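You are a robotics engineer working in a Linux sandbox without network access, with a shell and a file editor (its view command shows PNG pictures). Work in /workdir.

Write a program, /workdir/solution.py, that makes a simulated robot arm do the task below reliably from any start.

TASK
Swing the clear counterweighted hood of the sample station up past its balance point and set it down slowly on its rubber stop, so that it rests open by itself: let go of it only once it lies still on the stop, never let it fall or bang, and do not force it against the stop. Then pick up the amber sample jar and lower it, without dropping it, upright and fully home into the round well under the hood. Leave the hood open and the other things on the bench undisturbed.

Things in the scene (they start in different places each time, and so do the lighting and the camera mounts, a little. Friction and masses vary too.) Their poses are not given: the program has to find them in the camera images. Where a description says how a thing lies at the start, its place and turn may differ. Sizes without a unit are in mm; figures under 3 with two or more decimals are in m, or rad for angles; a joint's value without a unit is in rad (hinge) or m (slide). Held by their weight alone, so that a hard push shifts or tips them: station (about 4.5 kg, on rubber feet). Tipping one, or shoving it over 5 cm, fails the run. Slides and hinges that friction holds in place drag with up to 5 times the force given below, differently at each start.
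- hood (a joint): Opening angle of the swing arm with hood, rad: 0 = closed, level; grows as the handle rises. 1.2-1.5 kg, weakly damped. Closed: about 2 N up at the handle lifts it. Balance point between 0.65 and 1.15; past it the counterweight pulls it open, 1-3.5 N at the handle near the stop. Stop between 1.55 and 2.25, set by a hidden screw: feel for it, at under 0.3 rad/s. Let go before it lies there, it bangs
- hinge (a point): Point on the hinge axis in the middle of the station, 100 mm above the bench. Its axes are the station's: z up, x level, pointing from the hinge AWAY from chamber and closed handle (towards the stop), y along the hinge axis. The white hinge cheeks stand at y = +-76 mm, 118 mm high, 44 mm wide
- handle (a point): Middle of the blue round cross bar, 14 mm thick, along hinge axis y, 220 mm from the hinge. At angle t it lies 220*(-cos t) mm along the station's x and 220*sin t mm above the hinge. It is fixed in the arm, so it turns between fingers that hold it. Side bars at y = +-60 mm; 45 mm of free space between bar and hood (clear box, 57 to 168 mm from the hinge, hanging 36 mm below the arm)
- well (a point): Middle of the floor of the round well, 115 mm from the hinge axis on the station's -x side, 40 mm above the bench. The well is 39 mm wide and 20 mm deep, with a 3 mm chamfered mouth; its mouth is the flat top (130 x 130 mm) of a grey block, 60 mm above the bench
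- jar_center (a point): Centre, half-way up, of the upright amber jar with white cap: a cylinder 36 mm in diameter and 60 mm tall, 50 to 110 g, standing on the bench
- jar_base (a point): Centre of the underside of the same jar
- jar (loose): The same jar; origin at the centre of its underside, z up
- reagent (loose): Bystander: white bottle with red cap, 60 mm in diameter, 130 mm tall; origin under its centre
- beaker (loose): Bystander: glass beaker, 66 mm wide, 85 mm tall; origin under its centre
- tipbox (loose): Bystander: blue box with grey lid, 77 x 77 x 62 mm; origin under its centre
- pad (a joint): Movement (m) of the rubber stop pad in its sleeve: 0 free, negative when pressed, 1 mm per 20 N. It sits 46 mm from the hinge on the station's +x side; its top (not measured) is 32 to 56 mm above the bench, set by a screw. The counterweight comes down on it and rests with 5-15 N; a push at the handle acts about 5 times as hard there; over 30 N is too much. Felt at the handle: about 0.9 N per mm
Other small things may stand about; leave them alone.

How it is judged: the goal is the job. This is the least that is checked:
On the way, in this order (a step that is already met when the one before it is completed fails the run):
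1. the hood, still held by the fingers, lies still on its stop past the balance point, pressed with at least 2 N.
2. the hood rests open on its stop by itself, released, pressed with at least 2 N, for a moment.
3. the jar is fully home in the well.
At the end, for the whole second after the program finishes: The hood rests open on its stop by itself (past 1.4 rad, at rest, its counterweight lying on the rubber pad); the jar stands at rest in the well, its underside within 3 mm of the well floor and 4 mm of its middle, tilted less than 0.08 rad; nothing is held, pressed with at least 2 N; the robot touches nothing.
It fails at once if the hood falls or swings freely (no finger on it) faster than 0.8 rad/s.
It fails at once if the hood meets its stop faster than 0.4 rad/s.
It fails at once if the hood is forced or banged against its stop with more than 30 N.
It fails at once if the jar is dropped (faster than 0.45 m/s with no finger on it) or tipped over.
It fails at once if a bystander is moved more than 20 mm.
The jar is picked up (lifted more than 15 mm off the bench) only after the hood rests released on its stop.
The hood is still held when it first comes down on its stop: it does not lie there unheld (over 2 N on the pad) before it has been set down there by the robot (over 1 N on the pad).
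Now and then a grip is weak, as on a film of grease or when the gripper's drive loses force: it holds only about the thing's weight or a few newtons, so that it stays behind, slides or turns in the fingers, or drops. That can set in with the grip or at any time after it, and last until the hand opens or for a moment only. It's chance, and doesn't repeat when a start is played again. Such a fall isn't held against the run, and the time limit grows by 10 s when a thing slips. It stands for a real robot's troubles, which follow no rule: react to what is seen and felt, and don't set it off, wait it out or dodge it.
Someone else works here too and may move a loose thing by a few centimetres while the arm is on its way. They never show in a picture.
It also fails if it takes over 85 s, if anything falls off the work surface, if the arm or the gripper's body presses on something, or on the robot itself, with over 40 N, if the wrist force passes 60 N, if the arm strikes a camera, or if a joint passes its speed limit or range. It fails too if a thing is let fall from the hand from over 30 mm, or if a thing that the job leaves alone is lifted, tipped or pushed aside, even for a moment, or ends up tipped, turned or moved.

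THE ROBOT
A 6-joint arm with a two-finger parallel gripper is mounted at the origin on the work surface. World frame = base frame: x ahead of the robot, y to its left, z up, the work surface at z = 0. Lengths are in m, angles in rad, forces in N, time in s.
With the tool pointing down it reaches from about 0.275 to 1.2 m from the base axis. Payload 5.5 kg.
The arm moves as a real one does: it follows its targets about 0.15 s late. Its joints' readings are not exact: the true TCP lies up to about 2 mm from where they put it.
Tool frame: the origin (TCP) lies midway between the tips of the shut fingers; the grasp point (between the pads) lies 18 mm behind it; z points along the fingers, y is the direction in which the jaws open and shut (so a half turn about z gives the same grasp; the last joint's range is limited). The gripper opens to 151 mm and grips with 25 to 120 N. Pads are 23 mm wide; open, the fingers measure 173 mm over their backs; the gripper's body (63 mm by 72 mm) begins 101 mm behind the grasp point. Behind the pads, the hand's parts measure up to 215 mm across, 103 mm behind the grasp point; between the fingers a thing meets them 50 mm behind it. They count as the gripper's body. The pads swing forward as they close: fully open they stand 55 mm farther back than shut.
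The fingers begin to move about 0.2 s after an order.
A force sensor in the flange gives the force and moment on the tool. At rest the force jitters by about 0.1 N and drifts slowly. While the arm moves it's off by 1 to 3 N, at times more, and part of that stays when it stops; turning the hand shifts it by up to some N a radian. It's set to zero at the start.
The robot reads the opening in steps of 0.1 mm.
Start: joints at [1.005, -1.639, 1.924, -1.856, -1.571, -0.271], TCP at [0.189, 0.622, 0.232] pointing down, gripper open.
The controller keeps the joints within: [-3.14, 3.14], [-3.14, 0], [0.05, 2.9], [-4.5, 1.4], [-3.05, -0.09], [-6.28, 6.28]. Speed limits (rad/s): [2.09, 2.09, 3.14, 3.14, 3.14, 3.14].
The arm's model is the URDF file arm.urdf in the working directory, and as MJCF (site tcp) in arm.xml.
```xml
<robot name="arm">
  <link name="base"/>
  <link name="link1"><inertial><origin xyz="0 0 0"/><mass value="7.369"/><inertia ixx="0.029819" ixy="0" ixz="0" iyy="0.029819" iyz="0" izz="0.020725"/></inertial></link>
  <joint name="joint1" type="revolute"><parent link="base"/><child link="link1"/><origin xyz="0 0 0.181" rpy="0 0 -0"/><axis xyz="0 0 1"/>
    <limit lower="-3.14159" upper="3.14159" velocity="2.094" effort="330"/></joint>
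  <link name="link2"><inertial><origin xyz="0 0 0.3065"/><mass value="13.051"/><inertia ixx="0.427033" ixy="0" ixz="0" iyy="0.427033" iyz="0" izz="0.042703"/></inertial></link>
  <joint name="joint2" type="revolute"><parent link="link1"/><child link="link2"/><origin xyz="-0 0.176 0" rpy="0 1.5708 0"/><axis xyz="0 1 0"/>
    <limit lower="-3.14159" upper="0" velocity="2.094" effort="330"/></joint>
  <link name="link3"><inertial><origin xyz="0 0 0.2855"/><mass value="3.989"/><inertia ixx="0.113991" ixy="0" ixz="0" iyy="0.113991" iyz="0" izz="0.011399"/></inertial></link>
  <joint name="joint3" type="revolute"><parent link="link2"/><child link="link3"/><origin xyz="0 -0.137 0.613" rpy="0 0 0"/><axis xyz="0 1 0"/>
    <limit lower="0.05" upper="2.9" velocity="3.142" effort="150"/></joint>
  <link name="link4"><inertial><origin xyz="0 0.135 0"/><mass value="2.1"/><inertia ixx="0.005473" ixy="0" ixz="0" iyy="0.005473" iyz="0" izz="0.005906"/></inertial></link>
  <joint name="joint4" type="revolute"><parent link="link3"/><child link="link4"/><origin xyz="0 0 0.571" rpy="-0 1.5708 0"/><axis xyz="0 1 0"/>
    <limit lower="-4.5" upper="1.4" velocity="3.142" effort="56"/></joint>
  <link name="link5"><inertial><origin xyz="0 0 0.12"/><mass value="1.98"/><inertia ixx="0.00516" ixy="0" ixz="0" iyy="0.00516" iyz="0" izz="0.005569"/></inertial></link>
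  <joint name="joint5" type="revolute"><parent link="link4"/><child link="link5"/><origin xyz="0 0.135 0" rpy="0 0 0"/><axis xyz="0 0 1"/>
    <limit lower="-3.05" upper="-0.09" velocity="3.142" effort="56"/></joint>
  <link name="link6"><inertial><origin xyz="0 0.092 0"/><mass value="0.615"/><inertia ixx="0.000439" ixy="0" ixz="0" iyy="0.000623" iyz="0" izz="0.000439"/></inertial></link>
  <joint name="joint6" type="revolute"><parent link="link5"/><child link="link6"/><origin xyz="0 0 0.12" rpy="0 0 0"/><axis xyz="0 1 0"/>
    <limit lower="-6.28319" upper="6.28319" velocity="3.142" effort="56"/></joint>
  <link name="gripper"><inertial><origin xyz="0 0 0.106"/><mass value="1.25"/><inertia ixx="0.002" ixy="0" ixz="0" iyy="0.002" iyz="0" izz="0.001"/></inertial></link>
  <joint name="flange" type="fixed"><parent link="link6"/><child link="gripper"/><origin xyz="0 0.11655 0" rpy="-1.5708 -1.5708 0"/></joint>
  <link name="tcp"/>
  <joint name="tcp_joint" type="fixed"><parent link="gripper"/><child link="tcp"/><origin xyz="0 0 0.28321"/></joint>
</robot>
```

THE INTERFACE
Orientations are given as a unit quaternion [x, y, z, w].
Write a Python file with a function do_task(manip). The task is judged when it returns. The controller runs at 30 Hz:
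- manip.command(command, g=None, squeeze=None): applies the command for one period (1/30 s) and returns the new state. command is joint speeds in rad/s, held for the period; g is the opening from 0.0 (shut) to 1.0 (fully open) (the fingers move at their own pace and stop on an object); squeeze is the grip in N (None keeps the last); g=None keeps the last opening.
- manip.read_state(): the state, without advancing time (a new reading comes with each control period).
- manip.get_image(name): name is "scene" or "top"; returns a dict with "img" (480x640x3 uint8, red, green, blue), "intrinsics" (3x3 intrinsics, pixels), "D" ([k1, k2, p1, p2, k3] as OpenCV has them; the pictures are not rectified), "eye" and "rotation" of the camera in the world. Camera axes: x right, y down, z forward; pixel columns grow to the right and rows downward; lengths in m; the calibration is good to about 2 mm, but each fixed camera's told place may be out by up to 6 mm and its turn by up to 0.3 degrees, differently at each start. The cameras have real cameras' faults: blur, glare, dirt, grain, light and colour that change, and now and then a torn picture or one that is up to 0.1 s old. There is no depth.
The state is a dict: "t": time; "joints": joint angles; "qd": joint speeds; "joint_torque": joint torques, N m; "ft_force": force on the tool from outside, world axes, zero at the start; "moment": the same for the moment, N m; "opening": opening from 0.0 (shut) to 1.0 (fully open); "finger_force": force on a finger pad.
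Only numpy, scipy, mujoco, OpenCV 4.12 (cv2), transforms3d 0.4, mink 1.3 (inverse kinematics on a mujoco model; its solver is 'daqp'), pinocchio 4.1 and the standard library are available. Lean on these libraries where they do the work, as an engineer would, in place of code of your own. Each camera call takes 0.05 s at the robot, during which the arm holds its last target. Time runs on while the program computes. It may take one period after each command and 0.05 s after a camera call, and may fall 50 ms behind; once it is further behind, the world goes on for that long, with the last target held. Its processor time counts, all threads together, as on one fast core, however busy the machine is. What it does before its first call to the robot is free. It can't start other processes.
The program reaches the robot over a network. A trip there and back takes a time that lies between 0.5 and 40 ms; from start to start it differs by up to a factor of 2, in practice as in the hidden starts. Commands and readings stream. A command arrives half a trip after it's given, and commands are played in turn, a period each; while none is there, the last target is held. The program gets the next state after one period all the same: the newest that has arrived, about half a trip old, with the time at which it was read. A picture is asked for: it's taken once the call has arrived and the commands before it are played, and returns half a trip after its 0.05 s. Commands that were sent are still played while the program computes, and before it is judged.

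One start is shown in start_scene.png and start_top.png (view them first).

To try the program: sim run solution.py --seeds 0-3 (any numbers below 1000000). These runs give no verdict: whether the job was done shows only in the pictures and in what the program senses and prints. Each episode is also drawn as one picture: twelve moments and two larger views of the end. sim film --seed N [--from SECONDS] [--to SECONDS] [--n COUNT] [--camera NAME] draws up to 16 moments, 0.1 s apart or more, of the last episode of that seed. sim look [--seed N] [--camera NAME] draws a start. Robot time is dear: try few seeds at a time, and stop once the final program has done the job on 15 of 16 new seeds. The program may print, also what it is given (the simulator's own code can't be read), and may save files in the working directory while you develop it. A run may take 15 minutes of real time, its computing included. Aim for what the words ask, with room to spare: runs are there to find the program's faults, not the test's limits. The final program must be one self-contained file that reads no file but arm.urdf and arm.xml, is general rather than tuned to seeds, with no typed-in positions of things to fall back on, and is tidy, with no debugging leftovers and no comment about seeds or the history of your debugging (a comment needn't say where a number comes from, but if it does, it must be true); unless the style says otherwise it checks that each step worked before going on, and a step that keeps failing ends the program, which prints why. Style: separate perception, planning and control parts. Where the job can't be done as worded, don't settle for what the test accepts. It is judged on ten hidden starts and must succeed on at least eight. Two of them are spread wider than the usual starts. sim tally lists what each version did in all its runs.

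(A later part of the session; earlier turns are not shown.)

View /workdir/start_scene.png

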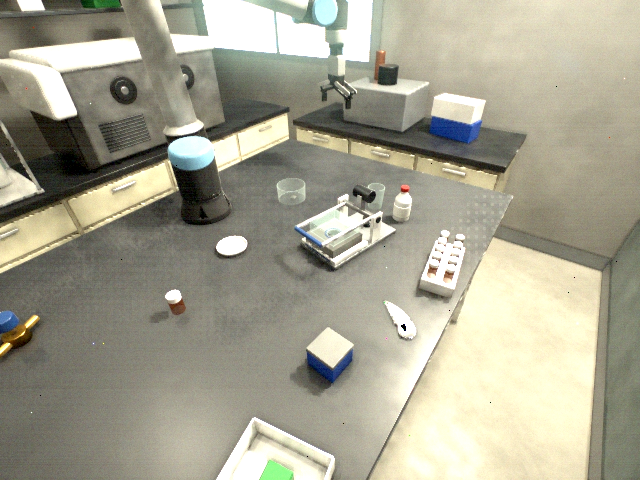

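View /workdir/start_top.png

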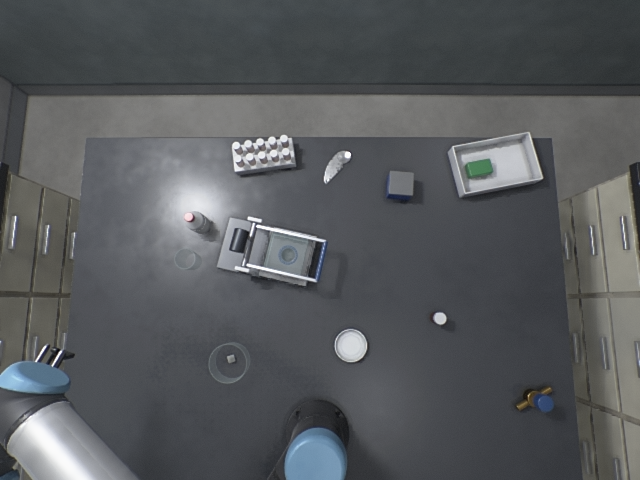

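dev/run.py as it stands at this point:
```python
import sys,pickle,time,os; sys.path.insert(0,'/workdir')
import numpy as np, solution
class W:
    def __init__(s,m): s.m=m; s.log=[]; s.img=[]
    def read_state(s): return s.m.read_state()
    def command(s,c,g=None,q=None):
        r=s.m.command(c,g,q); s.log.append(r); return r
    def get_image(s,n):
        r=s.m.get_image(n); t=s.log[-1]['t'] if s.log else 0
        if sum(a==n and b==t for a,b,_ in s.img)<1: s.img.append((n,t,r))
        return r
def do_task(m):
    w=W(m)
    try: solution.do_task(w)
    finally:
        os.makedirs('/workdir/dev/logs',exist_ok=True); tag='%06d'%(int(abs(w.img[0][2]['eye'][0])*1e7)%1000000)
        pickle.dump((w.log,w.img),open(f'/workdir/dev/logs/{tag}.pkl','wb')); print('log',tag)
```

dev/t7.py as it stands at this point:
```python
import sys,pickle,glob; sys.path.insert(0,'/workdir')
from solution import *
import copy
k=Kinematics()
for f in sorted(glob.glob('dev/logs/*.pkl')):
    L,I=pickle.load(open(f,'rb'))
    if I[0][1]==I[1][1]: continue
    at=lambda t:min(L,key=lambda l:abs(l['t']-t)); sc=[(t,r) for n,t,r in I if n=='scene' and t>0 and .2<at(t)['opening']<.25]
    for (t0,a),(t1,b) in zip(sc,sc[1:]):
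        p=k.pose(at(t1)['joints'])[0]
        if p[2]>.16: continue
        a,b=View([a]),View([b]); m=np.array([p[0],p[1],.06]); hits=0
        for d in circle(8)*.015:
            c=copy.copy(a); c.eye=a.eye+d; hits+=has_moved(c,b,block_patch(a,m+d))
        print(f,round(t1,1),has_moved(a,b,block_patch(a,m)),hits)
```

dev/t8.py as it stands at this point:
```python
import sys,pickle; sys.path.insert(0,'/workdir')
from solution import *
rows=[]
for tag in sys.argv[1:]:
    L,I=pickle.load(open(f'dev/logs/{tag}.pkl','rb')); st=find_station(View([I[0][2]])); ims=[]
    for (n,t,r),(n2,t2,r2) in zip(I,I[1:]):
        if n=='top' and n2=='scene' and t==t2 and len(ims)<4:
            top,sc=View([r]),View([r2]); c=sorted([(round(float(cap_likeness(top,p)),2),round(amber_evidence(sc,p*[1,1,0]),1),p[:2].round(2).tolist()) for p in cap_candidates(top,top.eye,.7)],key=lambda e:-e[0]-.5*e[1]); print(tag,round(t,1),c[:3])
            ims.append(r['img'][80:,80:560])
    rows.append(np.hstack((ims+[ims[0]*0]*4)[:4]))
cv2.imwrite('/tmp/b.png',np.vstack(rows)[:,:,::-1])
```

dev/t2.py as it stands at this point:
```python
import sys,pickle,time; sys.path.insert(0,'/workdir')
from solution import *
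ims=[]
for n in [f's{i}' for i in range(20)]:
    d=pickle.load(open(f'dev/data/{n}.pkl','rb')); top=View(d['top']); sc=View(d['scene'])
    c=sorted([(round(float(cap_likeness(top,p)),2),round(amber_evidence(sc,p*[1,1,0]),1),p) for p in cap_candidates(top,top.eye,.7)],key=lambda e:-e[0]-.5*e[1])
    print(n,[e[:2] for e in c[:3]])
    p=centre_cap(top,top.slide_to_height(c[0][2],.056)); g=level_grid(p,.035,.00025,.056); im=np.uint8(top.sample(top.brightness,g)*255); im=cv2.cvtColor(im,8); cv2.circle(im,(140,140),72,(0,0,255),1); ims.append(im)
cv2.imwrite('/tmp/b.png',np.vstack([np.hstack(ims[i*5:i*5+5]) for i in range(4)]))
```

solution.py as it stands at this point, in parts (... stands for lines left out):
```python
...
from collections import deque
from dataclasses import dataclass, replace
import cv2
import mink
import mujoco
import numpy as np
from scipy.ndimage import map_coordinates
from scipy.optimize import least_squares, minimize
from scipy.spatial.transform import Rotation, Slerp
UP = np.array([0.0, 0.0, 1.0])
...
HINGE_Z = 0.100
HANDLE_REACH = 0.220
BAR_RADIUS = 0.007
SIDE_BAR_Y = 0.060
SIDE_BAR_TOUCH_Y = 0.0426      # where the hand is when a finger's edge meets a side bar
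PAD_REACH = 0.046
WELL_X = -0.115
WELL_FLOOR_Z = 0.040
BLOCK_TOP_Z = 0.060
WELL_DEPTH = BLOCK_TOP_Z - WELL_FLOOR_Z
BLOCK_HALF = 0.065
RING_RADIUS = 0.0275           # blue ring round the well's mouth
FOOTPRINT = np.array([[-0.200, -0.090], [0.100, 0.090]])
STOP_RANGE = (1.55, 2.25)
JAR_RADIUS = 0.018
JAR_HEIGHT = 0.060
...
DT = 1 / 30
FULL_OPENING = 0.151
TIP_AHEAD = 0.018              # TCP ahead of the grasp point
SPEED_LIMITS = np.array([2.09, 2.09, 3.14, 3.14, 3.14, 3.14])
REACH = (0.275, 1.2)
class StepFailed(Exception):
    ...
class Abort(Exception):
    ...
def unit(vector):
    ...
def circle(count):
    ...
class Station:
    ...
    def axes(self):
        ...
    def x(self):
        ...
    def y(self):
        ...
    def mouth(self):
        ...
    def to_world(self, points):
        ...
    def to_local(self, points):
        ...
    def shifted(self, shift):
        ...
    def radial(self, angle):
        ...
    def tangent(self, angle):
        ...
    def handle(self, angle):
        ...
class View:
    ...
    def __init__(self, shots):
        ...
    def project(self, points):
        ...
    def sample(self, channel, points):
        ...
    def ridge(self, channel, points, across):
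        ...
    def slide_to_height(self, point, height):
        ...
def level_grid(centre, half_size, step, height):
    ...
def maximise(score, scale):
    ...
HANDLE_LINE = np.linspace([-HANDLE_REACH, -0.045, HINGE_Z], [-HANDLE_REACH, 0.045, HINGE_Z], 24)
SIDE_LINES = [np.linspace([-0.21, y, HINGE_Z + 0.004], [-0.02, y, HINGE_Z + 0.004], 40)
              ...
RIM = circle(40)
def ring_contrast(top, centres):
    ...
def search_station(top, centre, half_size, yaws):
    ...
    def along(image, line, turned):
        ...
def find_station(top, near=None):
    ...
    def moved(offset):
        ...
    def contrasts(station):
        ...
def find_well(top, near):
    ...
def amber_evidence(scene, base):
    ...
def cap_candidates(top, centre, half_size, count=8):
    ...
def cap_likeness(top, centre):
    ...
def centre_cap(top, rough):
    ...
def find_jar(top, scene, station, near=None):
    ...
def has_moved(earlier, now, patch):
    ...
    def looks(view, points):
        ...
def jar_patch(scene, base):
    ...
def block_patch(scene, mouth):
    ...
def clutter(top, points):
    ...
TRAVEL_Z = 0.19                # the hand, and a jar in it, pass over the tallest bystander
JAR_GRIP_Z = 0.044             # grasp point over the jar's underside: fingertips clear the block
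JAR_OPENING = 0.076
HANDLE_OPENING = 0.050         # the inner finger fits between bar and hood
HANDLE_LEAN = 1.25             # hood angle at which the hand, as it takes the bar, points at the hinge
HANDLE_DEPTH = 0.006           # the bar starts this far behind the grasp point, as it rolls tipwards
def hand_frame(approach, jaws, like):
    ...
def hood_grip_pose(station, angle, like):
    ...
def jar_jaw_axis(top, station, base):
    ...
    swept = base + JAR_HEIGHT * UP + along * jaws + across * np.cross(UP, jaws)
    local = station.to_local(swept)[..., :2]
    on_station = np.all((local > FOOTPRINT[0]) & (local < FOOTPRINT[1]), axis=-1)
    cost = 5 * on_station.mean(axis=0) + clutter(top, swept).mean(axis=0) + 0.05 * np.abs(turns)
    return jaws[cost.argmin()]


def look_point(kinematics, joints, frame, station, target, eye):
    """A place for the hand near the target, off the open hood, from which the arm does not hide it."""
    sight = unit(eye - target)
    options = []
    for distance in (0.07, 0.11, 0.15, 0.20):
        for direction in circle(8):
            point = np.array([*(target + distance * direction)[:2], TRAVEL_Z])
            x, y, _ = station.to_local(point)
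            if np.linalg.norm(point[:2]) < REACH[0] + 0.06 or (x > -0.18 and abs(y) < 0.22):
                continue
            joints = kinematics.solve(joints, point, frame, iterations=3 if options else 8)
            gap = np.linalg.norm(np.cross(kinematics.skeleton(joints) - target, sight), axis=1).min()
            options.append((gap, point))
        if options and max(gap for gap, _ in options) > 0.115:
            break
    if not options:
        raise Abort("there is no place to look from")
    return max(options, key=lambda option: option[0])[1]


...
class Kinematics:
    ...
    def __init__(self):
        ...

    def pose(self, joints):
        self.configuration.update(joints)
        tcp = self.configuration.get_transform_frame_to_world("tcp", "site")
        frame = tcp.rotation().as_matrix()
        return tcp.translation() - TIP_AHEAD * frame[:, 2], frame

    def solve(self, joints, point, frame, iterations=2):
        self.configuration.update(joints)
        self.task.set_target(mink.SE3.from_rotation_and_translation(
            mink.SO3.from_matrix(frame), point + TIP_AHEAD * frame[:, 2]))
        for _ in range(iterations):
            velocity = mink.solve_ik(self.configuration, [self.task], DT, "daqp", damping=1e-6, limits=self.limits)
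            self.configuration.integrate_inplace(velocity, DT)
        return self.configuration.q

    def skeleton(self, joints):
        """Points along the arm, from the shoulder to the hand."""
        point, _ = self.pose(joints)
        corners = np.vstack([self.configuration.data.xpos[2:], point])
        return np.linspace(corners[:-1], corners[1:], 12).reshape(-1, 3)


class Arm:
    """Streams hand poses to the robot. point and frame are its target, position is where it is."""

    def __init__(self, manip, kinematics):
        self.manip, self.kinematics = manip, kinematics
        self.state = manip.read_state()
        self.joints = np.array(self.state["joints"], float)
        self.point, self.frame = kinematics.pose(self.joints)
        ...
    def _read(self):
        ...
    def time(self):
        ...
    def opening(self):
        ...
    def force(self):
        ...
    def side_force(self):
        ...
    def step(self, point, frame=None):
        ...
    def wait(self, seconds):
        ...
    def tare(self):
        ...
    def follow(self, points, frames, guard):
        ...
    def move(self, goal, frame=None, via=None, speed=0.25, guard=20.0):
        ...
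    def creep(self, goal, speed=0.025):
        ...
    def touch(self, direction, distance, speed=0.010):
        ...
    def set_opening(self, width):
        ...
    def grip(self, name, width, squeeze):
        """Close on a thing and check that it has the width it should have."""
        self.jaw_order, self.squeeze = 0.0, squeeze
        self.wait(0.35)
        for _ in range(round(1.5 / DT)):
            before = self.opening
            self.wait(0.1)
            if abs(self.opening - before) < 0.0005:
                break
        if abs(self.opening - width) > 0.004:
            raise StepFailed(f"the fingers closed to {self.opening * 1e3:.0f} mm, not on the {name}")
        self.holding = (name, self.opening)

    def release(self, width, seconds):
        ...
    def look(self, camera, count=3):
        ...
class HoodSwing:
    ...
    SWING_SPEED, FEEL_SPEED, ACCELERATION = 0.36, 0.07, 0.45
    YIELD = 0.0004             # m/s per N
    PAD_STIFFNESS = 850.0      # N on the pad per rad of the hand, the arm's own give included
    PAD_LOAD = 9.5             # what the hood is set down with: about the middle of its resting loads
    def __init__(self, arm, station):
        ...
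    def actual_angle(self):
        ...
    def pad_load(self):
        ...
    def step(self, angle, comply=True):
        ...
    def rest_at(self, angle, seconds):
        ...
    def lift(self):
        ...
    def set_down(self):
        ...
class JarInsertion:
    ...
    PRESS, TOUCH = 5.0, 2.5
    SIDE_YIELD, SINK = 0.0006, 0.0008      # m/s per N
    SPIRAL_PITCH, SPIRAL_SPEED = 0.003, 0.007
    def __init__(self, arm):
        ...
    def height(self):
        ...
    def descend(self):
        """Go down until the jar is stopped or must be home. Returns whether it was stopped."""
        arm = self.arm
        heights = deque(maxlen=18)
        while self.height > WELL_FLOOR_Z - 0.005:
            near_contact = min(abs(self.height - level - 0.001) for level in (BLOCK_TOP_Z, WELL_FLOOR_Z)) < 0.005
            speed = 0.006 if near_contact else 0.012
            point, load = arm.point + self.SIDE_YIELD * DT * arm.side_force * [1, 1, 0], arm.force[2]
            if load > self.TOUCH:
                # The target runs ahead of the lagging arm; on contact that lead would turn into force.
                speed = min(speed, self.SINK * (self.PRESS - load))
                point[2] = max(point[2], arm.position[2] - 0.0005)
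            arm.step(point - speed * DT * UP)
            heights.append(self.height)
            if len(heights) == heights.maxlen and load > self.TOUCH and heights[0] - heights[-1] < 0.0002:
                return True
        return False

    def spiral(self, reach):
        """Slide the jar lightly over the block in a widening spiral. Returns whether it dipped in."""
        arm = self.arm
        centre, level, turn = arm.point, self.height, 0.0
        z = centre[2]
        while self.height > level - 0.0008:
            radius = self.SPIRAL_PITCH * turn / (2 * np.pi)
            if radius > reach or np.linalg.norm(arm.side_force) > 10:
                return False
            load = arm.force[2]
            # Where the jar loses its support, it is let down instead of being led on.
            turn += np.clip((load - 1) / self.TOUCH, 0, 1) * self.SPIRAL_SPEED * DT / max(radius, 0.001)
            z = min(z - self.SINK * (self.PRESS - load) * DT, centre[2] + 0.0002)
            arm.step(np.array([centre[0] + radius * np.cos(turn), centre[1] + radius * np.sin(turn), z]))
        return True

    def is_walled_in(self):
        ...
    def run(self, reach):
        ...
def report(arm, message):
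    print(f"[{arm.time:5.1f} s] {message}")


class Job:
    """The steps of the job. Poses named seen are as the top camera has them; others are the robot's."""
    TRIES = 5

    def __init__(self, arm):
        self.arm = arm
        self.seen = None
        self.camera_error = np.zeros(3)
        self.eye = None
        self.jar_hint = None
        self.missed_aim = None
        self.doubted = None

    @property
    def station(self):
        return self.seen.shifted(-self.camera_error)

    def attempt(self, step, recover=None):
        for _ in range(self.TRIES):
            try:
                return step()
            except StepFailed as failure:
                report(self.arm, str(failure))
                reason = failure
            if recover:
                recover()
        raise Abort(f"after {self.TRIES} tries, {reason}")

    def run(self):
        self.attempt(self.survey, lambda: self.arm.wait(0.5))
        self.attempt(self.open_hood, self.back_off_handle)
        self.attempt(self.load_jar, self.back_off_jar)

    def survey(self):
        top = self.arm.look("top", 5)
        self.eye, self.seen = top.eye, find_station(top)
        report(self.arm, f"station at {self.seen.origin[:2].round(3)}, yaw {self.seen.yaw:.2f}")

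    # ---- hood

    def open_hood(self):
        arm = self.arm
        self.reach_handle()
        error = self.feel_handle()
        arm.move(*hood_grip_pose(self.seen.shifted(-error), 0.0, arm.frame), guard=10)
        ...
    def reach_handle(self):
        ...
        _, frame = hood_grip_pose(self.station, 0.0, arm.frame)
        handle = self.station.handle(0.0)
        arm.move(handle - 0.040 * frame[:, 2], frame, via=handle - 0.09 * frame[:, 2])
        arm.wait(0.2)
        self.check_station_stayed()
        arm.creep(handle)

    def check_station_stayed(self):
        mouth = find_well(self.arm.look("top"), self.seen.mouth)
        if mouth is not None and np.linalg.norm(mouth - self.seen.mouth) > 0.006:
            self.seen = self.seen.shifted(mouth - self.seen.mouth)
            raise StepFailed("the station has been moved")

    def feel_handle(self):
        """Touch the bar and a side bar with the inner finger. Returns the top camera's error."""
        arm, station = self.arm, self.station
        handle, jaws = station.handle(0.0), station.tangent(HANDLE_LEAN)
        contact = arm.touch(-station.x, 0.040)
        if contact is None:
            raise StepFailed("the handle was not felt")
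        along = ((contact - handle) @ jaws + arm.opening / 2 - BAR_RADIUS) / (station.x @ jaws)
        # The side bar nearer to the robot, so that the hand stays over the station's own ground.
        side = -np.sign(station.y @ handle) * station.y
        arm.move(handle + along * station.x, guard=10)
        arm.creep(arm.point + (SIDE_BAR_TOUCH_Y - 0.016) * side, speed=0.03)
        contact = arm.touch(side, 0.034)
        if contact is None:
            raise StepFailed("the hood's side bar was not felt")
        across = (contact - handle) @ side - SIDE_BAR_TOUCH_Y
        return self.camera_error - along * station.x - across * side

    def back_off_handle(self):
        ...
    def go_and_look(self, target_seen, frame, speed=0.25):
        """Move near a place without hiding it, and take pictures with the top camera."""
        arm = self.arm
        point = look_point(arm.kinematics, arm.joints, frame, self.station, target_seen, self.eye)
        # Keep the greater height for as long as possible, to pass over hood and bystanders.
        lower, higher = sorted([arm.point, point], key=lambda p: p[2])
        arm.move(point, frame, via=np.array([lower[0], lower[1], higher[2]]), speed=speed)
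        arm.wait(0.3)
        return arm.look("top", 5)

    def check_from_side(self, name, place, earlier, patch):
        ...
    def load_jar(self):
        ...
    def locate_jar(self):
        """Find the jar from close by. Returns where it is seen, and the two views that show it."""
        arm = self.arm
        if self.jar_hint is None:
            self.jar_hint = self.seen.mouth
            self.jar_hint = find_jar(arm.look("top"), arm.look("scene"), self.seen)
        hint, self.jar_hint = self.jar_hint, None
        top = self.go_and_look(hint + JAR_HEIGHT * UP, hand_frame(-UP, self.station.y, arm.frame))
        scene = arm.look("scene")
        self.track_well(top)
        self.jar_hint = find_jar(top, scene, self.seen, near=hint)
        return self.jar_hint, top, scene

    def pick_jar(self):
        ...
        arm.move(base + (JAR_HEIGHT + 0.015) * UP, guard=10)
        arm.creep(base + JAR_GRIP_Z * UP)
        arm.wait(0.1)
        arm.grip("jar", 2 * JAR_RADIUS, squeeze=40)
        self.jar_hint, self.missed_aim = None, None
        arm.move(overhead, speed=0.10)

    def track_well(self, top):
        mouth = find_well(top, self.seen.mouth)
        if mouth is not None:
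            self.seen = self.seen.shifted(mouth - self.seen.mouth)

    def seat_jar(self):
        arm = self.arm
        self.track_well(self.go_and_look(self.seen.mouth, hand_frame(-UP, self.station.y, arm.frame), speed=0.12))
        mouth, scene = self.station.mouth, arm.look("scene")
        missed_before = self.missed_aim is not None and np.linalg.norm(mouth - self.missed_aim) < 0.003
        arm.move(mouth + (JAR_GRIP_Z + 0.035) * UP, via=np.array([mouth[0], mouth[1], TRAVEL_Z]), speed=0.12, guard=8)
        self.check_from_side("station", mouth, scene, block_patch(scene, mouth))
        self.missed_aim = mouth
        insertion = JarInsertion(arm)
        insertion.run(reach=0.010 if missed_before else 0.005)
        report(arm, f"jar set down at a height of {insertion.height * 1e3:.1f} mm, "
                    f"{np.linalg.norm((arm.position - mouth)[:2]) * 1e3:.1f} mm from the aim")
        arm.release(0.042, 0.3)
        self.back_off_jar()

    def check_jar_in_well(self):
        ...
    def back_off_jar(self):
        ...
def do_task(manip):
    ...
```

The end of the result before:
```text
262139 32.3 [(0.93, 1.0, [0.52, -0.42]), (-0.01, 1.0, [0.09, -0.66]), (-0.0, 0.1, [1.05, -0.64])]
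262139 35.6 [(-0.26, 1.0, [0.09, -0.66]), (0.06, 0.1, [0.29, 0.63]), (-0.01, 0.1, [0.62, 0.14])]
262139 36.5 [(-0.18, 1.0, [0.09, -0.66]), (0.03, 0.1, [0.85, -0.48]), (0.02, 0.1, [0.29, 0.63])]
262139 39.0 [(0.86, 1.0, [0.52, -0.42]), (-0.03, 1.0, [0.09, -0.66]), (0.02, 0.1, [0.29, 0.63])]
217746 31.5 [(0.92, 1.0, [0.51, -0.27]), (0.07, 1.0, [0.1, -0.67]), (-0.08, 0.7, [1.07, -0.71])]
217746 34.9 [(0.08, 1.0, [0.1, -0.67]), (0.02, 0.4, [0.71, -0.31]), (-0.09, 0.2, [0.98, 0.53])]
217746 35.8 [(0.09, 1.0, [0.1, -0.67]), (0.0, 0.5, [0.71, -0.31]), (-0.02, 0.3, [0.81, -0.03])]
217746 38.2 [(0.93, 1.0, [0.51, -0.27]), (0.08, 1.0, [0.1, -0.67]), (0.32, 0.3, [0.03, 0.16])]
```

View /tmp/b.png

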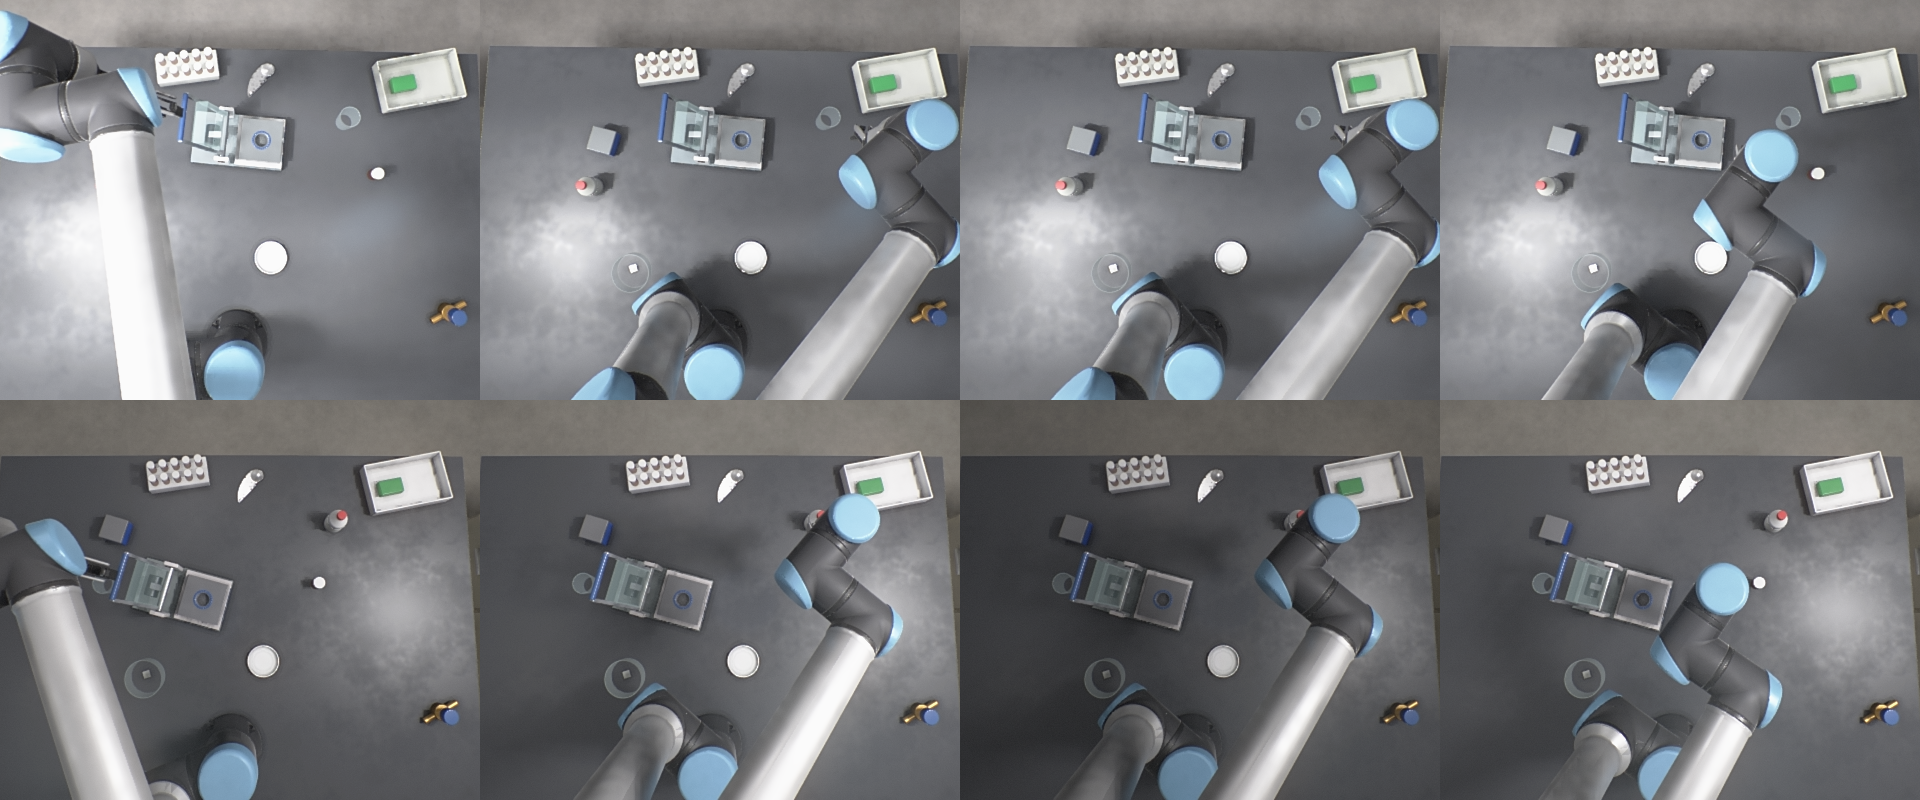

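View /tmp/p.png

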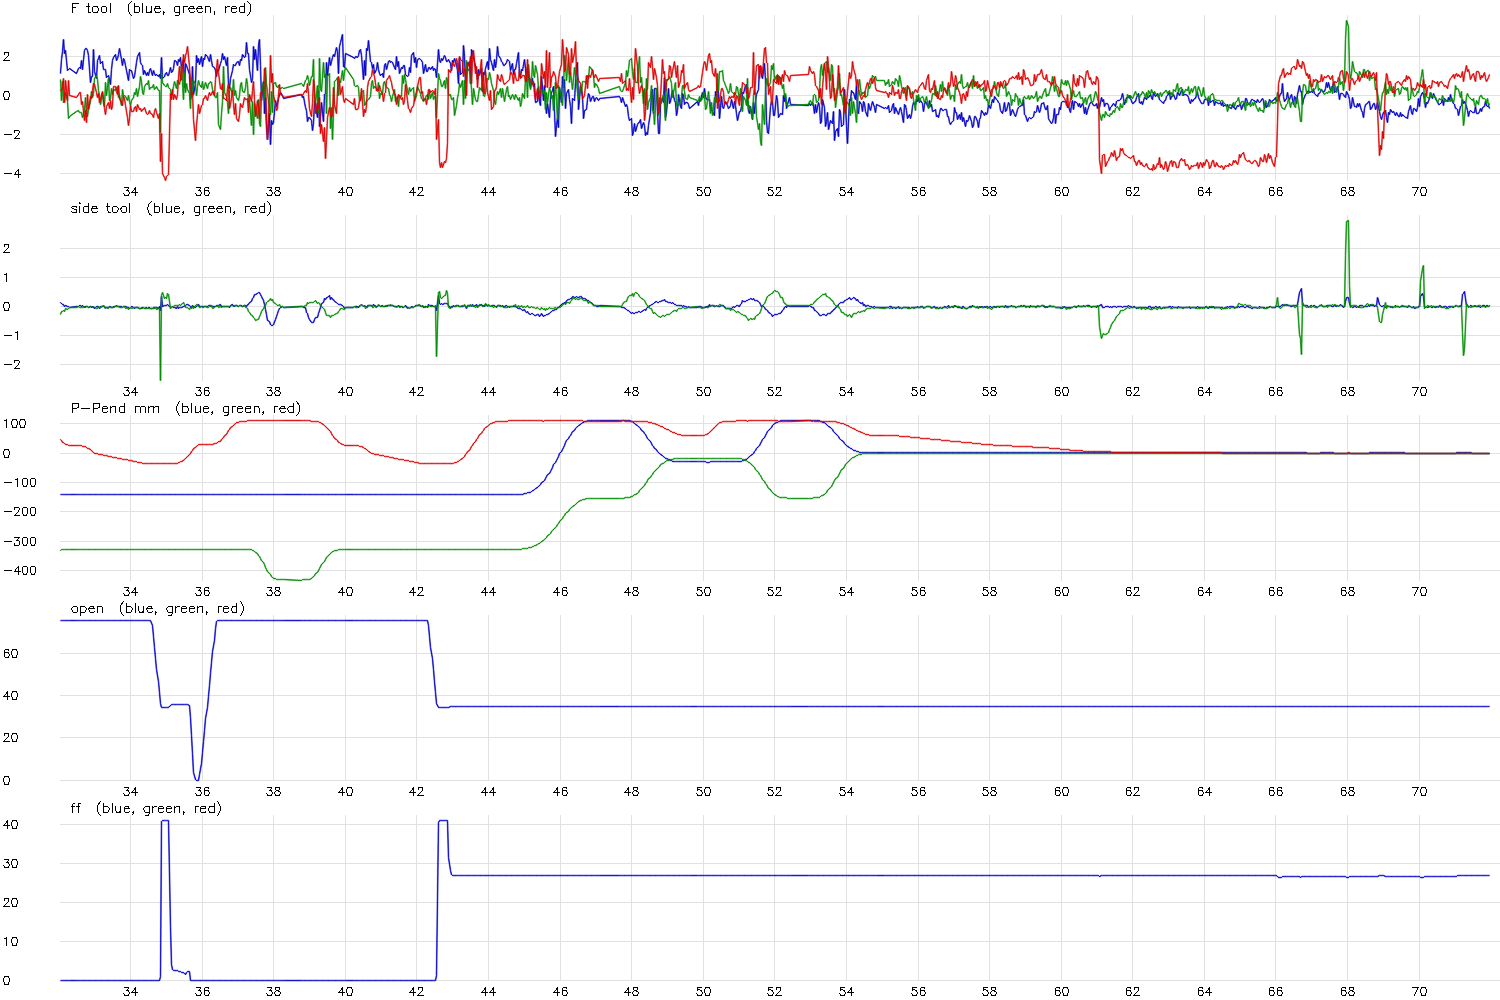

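```bash
cd /workdir; python - <<'E'
s=open('solution.py').read()
def rep(a,b):
    global s
    assert s.count(a)==1,a
    s=s.replace(a,b)
def between(a,b,new):
    global s
    i=s.index(a); j=s.index(b,i); s=s[:i]+new+s[j:]
between('def look_point','# =====','''def look_point(kinematics, joints, frame, station, target, eyes):
    """A place for the hand near the target, off the open hood, from which the arm does not hide it."""
    sights = np.array([unit(eye - target) for eye in eyes])
    options = []
    for distance in (0.10, 0.14, 0.18, 0.23):
        for direction in circle(12):
            point = np.array([*(target + distance * direction)[:2], TRAVEL_Z])
            x, y, _ = station.to_local(point)
            if np.linalg.norm(point[:2]) < REACH[0] + 0.07 or (x > -0.18 and abs(y) < 0.22):
                continue
            joints = kinematics.solve(joints, point, frame, iterations=3 if options else 8)
            arm_points = kinematics.skeleton(joints)[:, None] - target
            options.append((np.linalg.norm(np.cross(arm_points, sights), axis=-1).min(), point))
        if options and max(gap for gap, _ in options) > 0.115:
            break
    if not options:
        raise Abort("there is no place to look from")
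    return max(options, key=lambda option: option[0])[1]


''')
between('    def skeleton','class Arm','''    def skeleton(self, joints):
        """Points along the arm from the shoulder to the hand, with the housings that jut out at the joints."""
        point, _ = self.pose(joints)
        corners = np.vstack([self.configuration.data.xpos[2:], point])
        links = [np.linspace(a - 0.055 * unit(b - a), b + 0.03 * unit(b - a), 12)
                 for a, b in zip(corners, corners[1:])]
        return np.vstack(links)


''')
rep("for _ in range(round(1.5 / DT)):\n            before","for _ in range(15):\n            before")
rep('''        heights = deque(maxlen=18)
''','''        pressed = []
''')
rep('''            heights.append(self.height)
            if len(heights) == heights.maxlen and load > self.TOUCH and heights[0] - heights[-1] < 0.0002:
                return True
''','''            pressed = pressed + [self.height] if load > self.TOUCH - bool(pressed) else []
            stuck = len(pressed) >= 12 and pressed[-12] - pressed[-1] < 0.0002
            # In a weak grip the fingers slide on down the stopped jar.
            if stuck or len(pressed) * DT > 1.2:
                return True
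''')
rep('''        z = centre[2]
''','''        z, press = centre[2], np.mean(arm.readings, axis=0)[0, 2] - arm.zero[0, 2] - 1.0
''')
rep('''            load = arm.force[2]
            # Where the jar loses its support, it is let down instead of being led on.
            turn += np.clip((load - 1) / self.TOUCH, 0, 1) * self.SPIRAL_SPEED * DT / max(radius, 0.001)
            z = min(z - self.SINK * (self.PRESS - load) * DT, centre[2] + 0.0002)
''','''            # Where the jar loses its support, it is let down instead of being led on.
            lacking = press - arm.force[2]
            turn += np.clip(1 - lacking / 2.5, 0, 1) * self.SPIRAL_SPEED * DT / max(radius, 0.001)
            z = min(z - self.SINK * lacking * DT, centre[2] + 0.0001)
''')
rep("self.eye = None\n","self.eyes = None\n")
rep("self.eye, self.seen = top.eye, find_station(top)","self.eyes = [top.eye, self.arm.look(\"scene\", 1).eye]\n        self.seen = find_station(top)")
rep("target_seen, self.eye)","target_seen, self.eyes)")
between('    def check_station_stayed','    def feel_handle','''    def check_station_stayed(self):
        if self.track_station(self.arm.look("top")):
            raise StepFailed("the station has been moved")

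''')
between('    def track_well','    def seat_jar','')
s=s.replace("self.track_well(","self.track_station(")
rep('''    # ---- hood
''','''    def track_station(self, top):
        """Follow the station by the ring round its well. Returns whether it has been moved."""
        mouth = find_well(top, self.seen.mouth)
        moved = mouth is not None and np.linalg.norm(mouth - self.seen.mouth) > 0.005
        if moved:
            self.seen = self.seen.shifted(mouth - self.seen.mouth)
        return moved

    # ---- hood
''')
rep('''        self.jar_hint = find_jar(top, scene, self.seen, near=hint)
''','''        self.jar_hint = find_jar(top, scene, self.seen, near=hint)
''')
open('solution.py','w').write(s)
E
cat > dev/t9.py <<'E'
import sys,time; sys.path.insert(0,'/workdir')
from solution import *
k=Kinematics(); rng=np.random.default_rng(0); q0=np.array([1.005,-1.639,1.924,-1.856,-1.571,-.271]); Q=[];E=[];G=[];T=[]
eyes=[np.array([.4,-.02,1.28]),np.array([1,-.64,.7])]
for i in range(150):
    st=Station(np.array([rng.uniform(.42,.72),rng.uniform(-.04,.25),0]),1.57+rng.uniform(-.5,.5)); q=q0; R=k.pose(q)[1]
    p,R=hood_grip_pose(st,0,R)
    for P,F in [(p-.07*st.x+.11*UP,R)]+[hood_grip_pose(st,a,R) for a in np.arange(0,2.34,.1)]:
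        q=k.solve(q,P,F,12); Q.append(q); E.append(np.linalg.norm(k.pose(q)[0]-P))
    F=hand_frame(-UP,st.y,F); jar=np.array([rng.uniform(.33,.6),rng.uniform(-.47,-.17),.06]); g=[]
    for tg in (jar,st.mouth):
        t=time.process_time(); P=look_point(k,q,F,st,tg,eyes); T.append(time.process_time()-t); q=k.solve(q,P,F,12); Q.append(q); E.append(np.linalg.norm(k.pose(q)[0]-P))
        g+=[np.linalg.norm(np.cross(k.skeleton(q)-tg,unit(e-tg)),axis=1).min() for e in eyes]+[np.linalg.norm((P-tg)[:2])]
    G.append(g)
print(np.min(Q,0).round(2),np.max(Q,0).round(2),max(E),max(T)); print(np.percentile(G,[0,10,50,90],axis=0).round(3))
E
python dev/t9.py
cat > dev/e4.py <<'E'
import sys; sys.path.insert(0,'/workdir'); sys.path.insert(0,'/workdir/dev')
import numpy as np, solution as S, run
base=run.W.command
def command(s,c,g=None,q=None):
    # let the jar fall once, part-way along the carry
    if not hasattr(s,'n'): s.n=0
    if s.n<400 and g==0 and q==40: 
        s.n+=1
        if 95<s.n<101: g=.27
    return base(s,c,g,q)
run.W.command=command
do_task=run.do_task
E
sim run dev/run.py --seeds 17,19,7 2>&1 | grep -v drawn;  sim run dev/e4.py --seeds 20,21
```

```text
[-3.11 -3.11  0.08 -4.47 -3.02 -6.25] [ 3.11 -0.03  2.87  1.37 -0.12  6.25] 1.2060271353200789 0.022016980000000075
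[[0.005 0.01  0.1   0.038 0.013 0.1  ]
 [0.077 0.123 0.1   0.06  0.06  0.1  ]
 [0.13  0.172 0.14  0.135 0.199 0.23 ]
 [0.183 0.303 0.18  0.199 0.3   0.23 ]]
seed 17: ran (59.2 s, 0.49 s of it while the program computed)
  peaks (forces smoothed over 0.04 s; joint_speed as a share of its limit): {'wrist_N': 7.95, 'joint_speed': 0.55}
  printed:
    [  0.0 s] station at [0.631 0.056], yaw 1.49
    [ 14.7 s] camera error by touch: [-5.6  7.9] mm
    [ 30.0 s] hood on its stop at 2.013 rad, with 10.7 N
    [ 32.3 s] hood rests open
    [ 36.2 s] jar at [ 0.529 -0.433  0.   ]
    [ 53.9 s] jar set down at a height of 40.6 mm, 0.5 mm from the aim
    [ 57.4 s] jar seen in the well, 0.4 mm from its middle
    [ 57.4 s] done
    log 262139
seed 19: ran (63.93 s, 0.62 s of it while the program computed)
  peaks (forces smoothed over 0.04 s; joint_speed as a share of its limit): {'wrist_N': 8.33, 'joint_speed': 0.76}
  printed:
    [  0.0 s] station at [0.488 0.206], yaw 1.31
    [ 15.2 s] camera error by touch: [5.9 7.6] mm
    [ 29.4 s] hood on its stop at 1.936 rad, with 12.0 N
    [ 31.7 s] hood rests open
    [ 34.9 s] no upright jar is to be seen
    [ 35.8 s] no upright jar is to be seen
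    [ 38.4 s] no upright jar is to be seen
    [ 41.2 s] jar at [ 0.506 -0.278  0.   ]
    [ 58.6 s] jar set down at a height of 40.6 mm, 0.1 mm from the aim
    [ 62.2 s] jar seen in the well, 2.2 mm from its middle
    [ 62.2 s] done
    log 217746
seed 7: ran (57.06 s, 0.49 s of it while the program computed)
  peaks (forces smoothed over 0.04 s; joint_speed as a share of its limit): {'wrist_N': 8.72, 'joint_speed': 0.74}
  printed:
    [  0.0 s] station at [0.465 0.044], yaw 1.40
    [ 14.6 s] camera error by touch: [ 2.  -0.9] mm
    [ 28.8 s] hood on its stop at 1.932 rad, with 12.7 N
    [ 31.1 s] hood rests open
    [ 34.6 s] jar at [ 0.521 -0.329  0.   ]
    [ 51.9 s] jar set down at a height of 40.6 mm, 0.1 mm from the aim
    [ 55.3 s] jar seen in the well, 2.6 mm from its middle
    [ 55.3 s] done
    log 849980
3 run
seed 20: ran (53.73 s, 0.55 s of it while the program computed)
  peaks (forces smoothed over 0.04 s; joint_speed as a share of its limit): {'wrist_N': 8.68, 'joint_speed': 0.54}; upsets: ['station was moved 26 mm at 5.4 s']
  printed:
    [  0.0 s] station at [0.6  0.12], yaw 1.58
    [  5.8 s] the station has been moved
    [ 17.5 s] camera error by touch: [ 2.1 -3.5] mm
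    [ 31.5 s] hood on its stop at 1.923 rad, with 9.4 N
    [ 33.8 s] hood rests open
    [ 37.8 s] jar at [ 0.478 -0.391  0.   ]
    [ 45.3 s] the jar slipped out of the fingers
    [ 47.2 s] no upright jar is to be seen
    [ 48.1 s] no upright jar is to be seen
    [ 50.8 s] no upright jar is to be seen
    [ 51.7 s] no upright jar is to be seen
    [ 52.4 s] giving up: after 5 tries, no upright jar is to be seen
    log 205758
seed 21: ran (48.57 s, 0.44 s of it while the program computed)
  peaks (forces smoothed over 0.04 s; joint_speed as a share of its limit): {'wrist_N': 7.98, 'joint_speed': 0.71}
  printed:
    [  0.0 s] station at [0.526 0.15 ], yaw 1.31
    [ 15.4 s] camera error by touch: [6.8 6.9] mm
    [ 27.2 s] hood on its stop at 1.771 rad, with 11.8 N
    [ 29.5 s] hood rests open
    [ 33.3 s] jar at [ 0.518 -0.385  0.   ]
    [ 40.7 s] the jar slipped out of the fingers
    [ 42.4 s] no upright jar is to be seen
    [ 43.3 s] no upright jar is to be seen
    [ 45.6 s] no upright jar is to be seen
    [ 46.5 s] no upright jar is to be seen
    [ 47.3 s] giving up: after 5 tries, no upright jar is to be seen
    log 200414
seed 20 drawn, picture: /workdir/pics/film_57_20.png
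seed 21 drawn, picture: /workdir/pics/film_57_21.png
2 run
```

```bash
cd /workdir; python dev/t8.py 205758 200414; sim film --seed 21 --from 40.3 --to 41.4 --n 12
```

View /workdir/pics/film_57_20.png

View /workdir/pics/film_57_21.png

```text
205758 0 [(0.94, 1.0, [0.48, -0.39]), (0.39, 0.8, [0.09, -0.68]), (-0.15, 0.4, [0.89, 0.26])]
205758 33.8 [(0.83, 1.0, [0.48, -0.39]), (-0.08, 1.0, [0.56, 0.57]), (0.01, 0.5, [0.89, 0.26])]
205758 37.8 [(0.78, 1.0, [0.48, -0.39]), (0.01, 0.5, [0.89, 0.26]), (-0.22, 0.6, [0.0, 0.11])]
205758 47.2 [(0.09, 0.0, [0.19, -0.6]), (0.03, 0.1, [0.15, -0.4]), (0.0, 0.0, [-0.06, -0.26])]
200414 0 [(0.93, 0.9, [0.52, -0.38]), (0.24, 0.8, [0.68, -0.3]), (-0.49, 1.0, [0.1, -0.66])]
200414 29.5 [(0.92, 0.9, [0.52, -0.38]), (0.01, 0.1, [0.43, 0.66]), (-0.51, 1.0, [0.1, -0.66])]
200414 33.3 [(0.92, 1.0, [0.52, -0.38]), (0.12, 0.1, [0.06, -0.53]), (0.03, 0.1, [0.78, -0.38])]
200414 42.4 [(0.37, 0.2, [0.14, 0.14]), (-0.25, 1.0, [0.49, -0.35]), (-0.03, 0.1, [0.78, -0.38])]
picture: /workdir/pics/part_2_21.png
```

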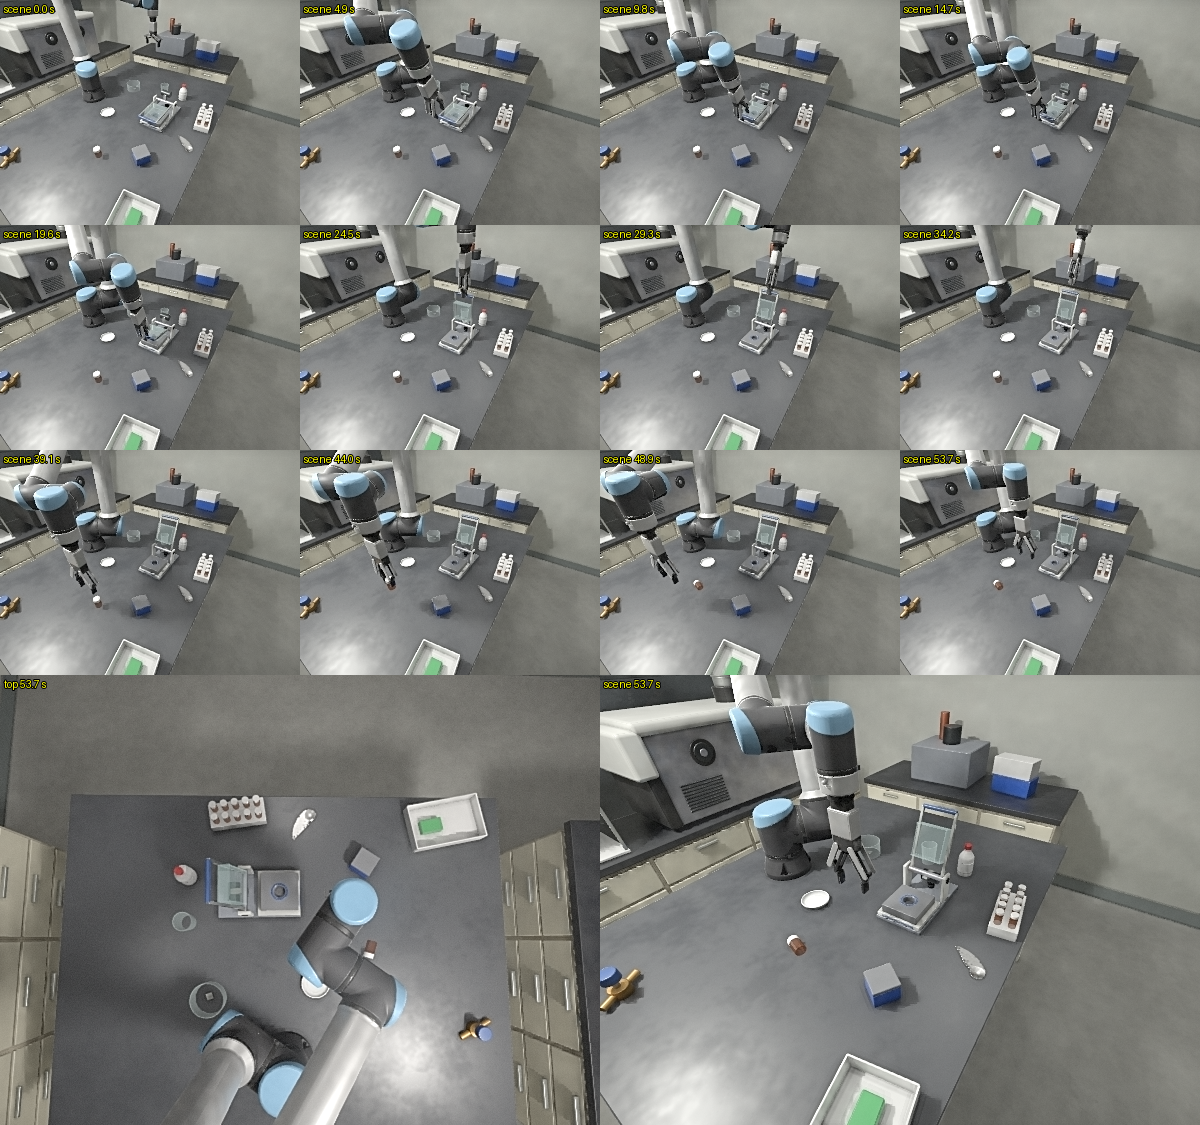

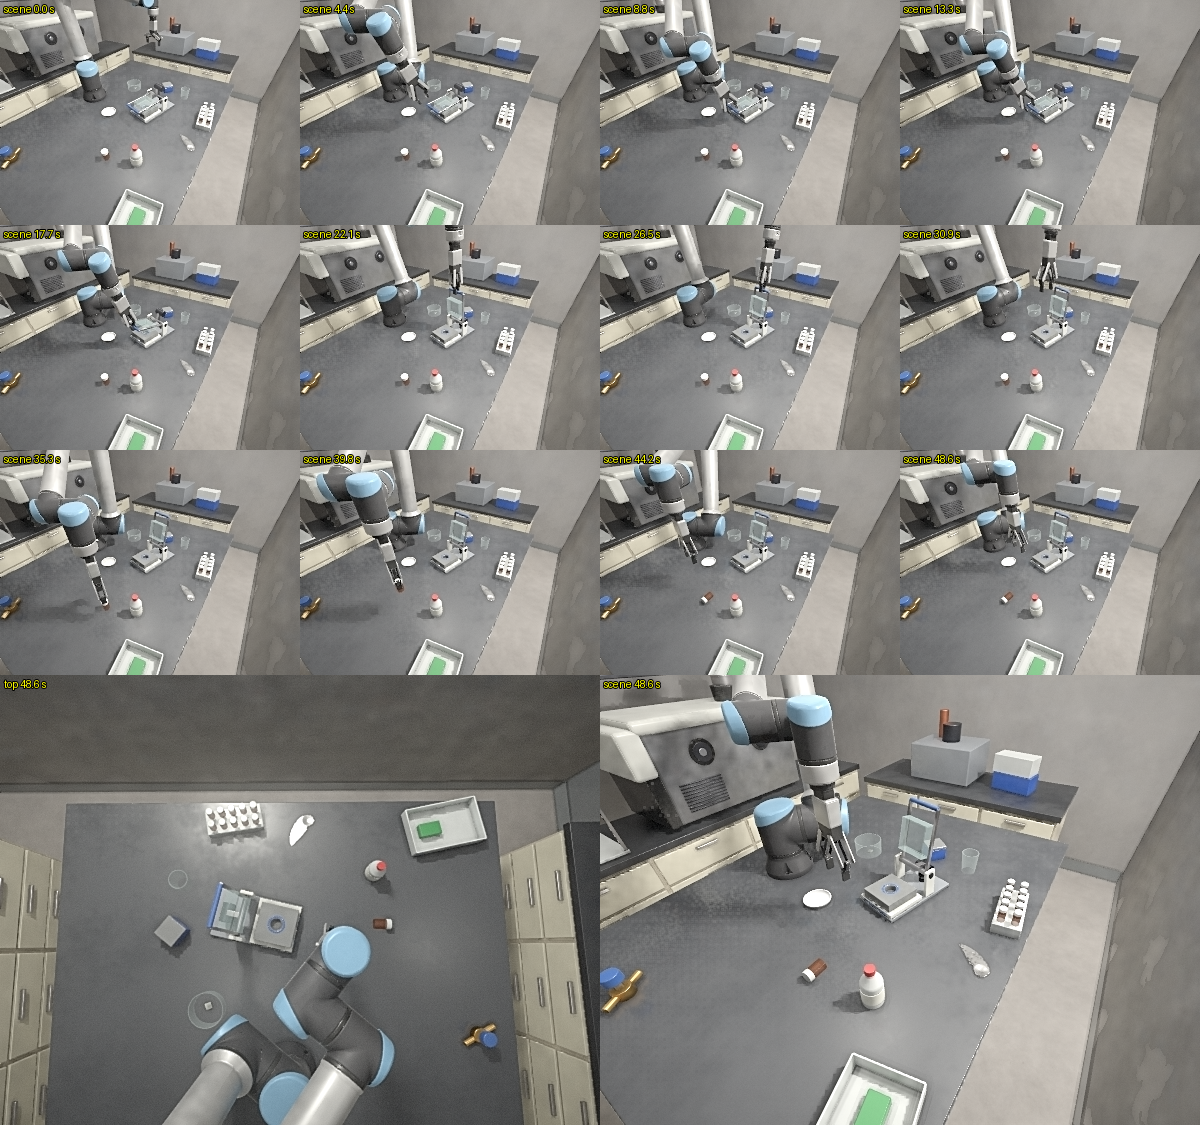

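```bash
cd /workdir; python - <<'E'
import pickle,glob,numpy as np
for f in sorted(glob.glob('dev/logs/*.pkl')):
    L,_=pickle.load(open(f,'rb')); t=np.array([l['t'] for l in L]); ff=np.array([l['finger_force'] for l in L]); o=np.array([l['opening'] for l in L])*151
    for name,m,nom in (('handle',(o>10)&(o<14.1),25),('jar',(o>33)&(o<36.2),40.8)):
        idx=np.flatnonzero(m&(ff>.5))
        for seg in np.split(idx,np.flatnonzero(np.diff(idx)>3)+1):
            if len(seg)<15: continue
            s=seg[3:-6]; w=s[ff[s]<.9*nom]
            if len(w): print(f,name,'grip at %.1f, weak from +%.1f for %.1f s, ff %.1f'%(t[seg[0]],t[w[0]]-t[seg[0]],len(w)/30,ff[w].min()))
print(len(glob.glob('dev/logs/*.pkl')))
E
python - <<'E'
s=open('solution.py').read()
def rep(a,b):
    global s
    assert s.count(a)==1,a
    s=s.replace(a,b)
def between(a,b,new):
    global s
    i=s.index(a); j=s.index(b,i); s=s[:i]+new+s[j:]
between('    def solve(self','    def skeleton','''    def solve(self, joints, point, frame):
        """The joint angles for a pose that are reached from the given ones by small steps."""
        self.configuration.update(joints)
        self.task.set_target(mink.SE3.from_rotation_and_translation(
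            mink.SO3.from_matrix(frame), point + TIP_AHEAD * frame[:, 2]))
        for _ in range(40):
            change = mink.solve_ik(self.configuration, [self.task], 1.0, "daqp", damping=1e-6, limits=self.limits)
            largest = np.abs(change).max()
            self.configuration.integrate_inplace(change / max(1.0, largest / 0.2), 1.0)
            if largest < 0.002:
                break
        return self.configuration.q

''')
rep("kinematics.solve(joints, point, frame, iterations=3 if options else 8)","kinematics.solve(joints, point, frame)")
open('solution.py','w').write(s)
E
sed -i 's/,12)/)/g' dev/t9.py; python dev/t9.py; python -c "
import cv2,pickle,numpy as np
ims=[]
for tag,c in (('205758',(425,275)),('200414',(430,265))):
    L,I=pickle.load(open(f'dev/logs/{tag}.pkl','rb'))
    for r in [r for n,t,r in I if n=='top'][-4:-2]: ims.append(cv2.resize(cv2.getRectSubPix(r['img'],(120,120),c),None,fx=4,fy=4,interpolation=cv2.INTER_CUBIC))
cv2.imwrite('/tmp/b.png',np.hstack(ims)[:,:,::-1])"
```

View /tmp/b.png

```text
dev/logs/088564.pkl jar grip at 34.9, weak from +0.2 for 0.4 s, ff 2.0
dev/logs/088564.pkl jar grip at 42.6, weak from +0.3 for 32.1 s, ff 26.5
22
[-1.45 -2.26  0.95 -2.22 -2.3  -5.68] [ 0.85 -0.89  2.56 -1.02 -1.25  1.94] 2.0401105678603594e-06 0.01748380000000016
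[[0.115 0.116 0.1   0.11  0.124 0.14 ]
 [0.121 0.123 0.1   0.119 0.143 0.18 ]
 [0.13  0.159 0.14  0.137 0.201 0.23 ]
 [0.143 0.172 0.14  0.169 0.244 0.23 ]]
```

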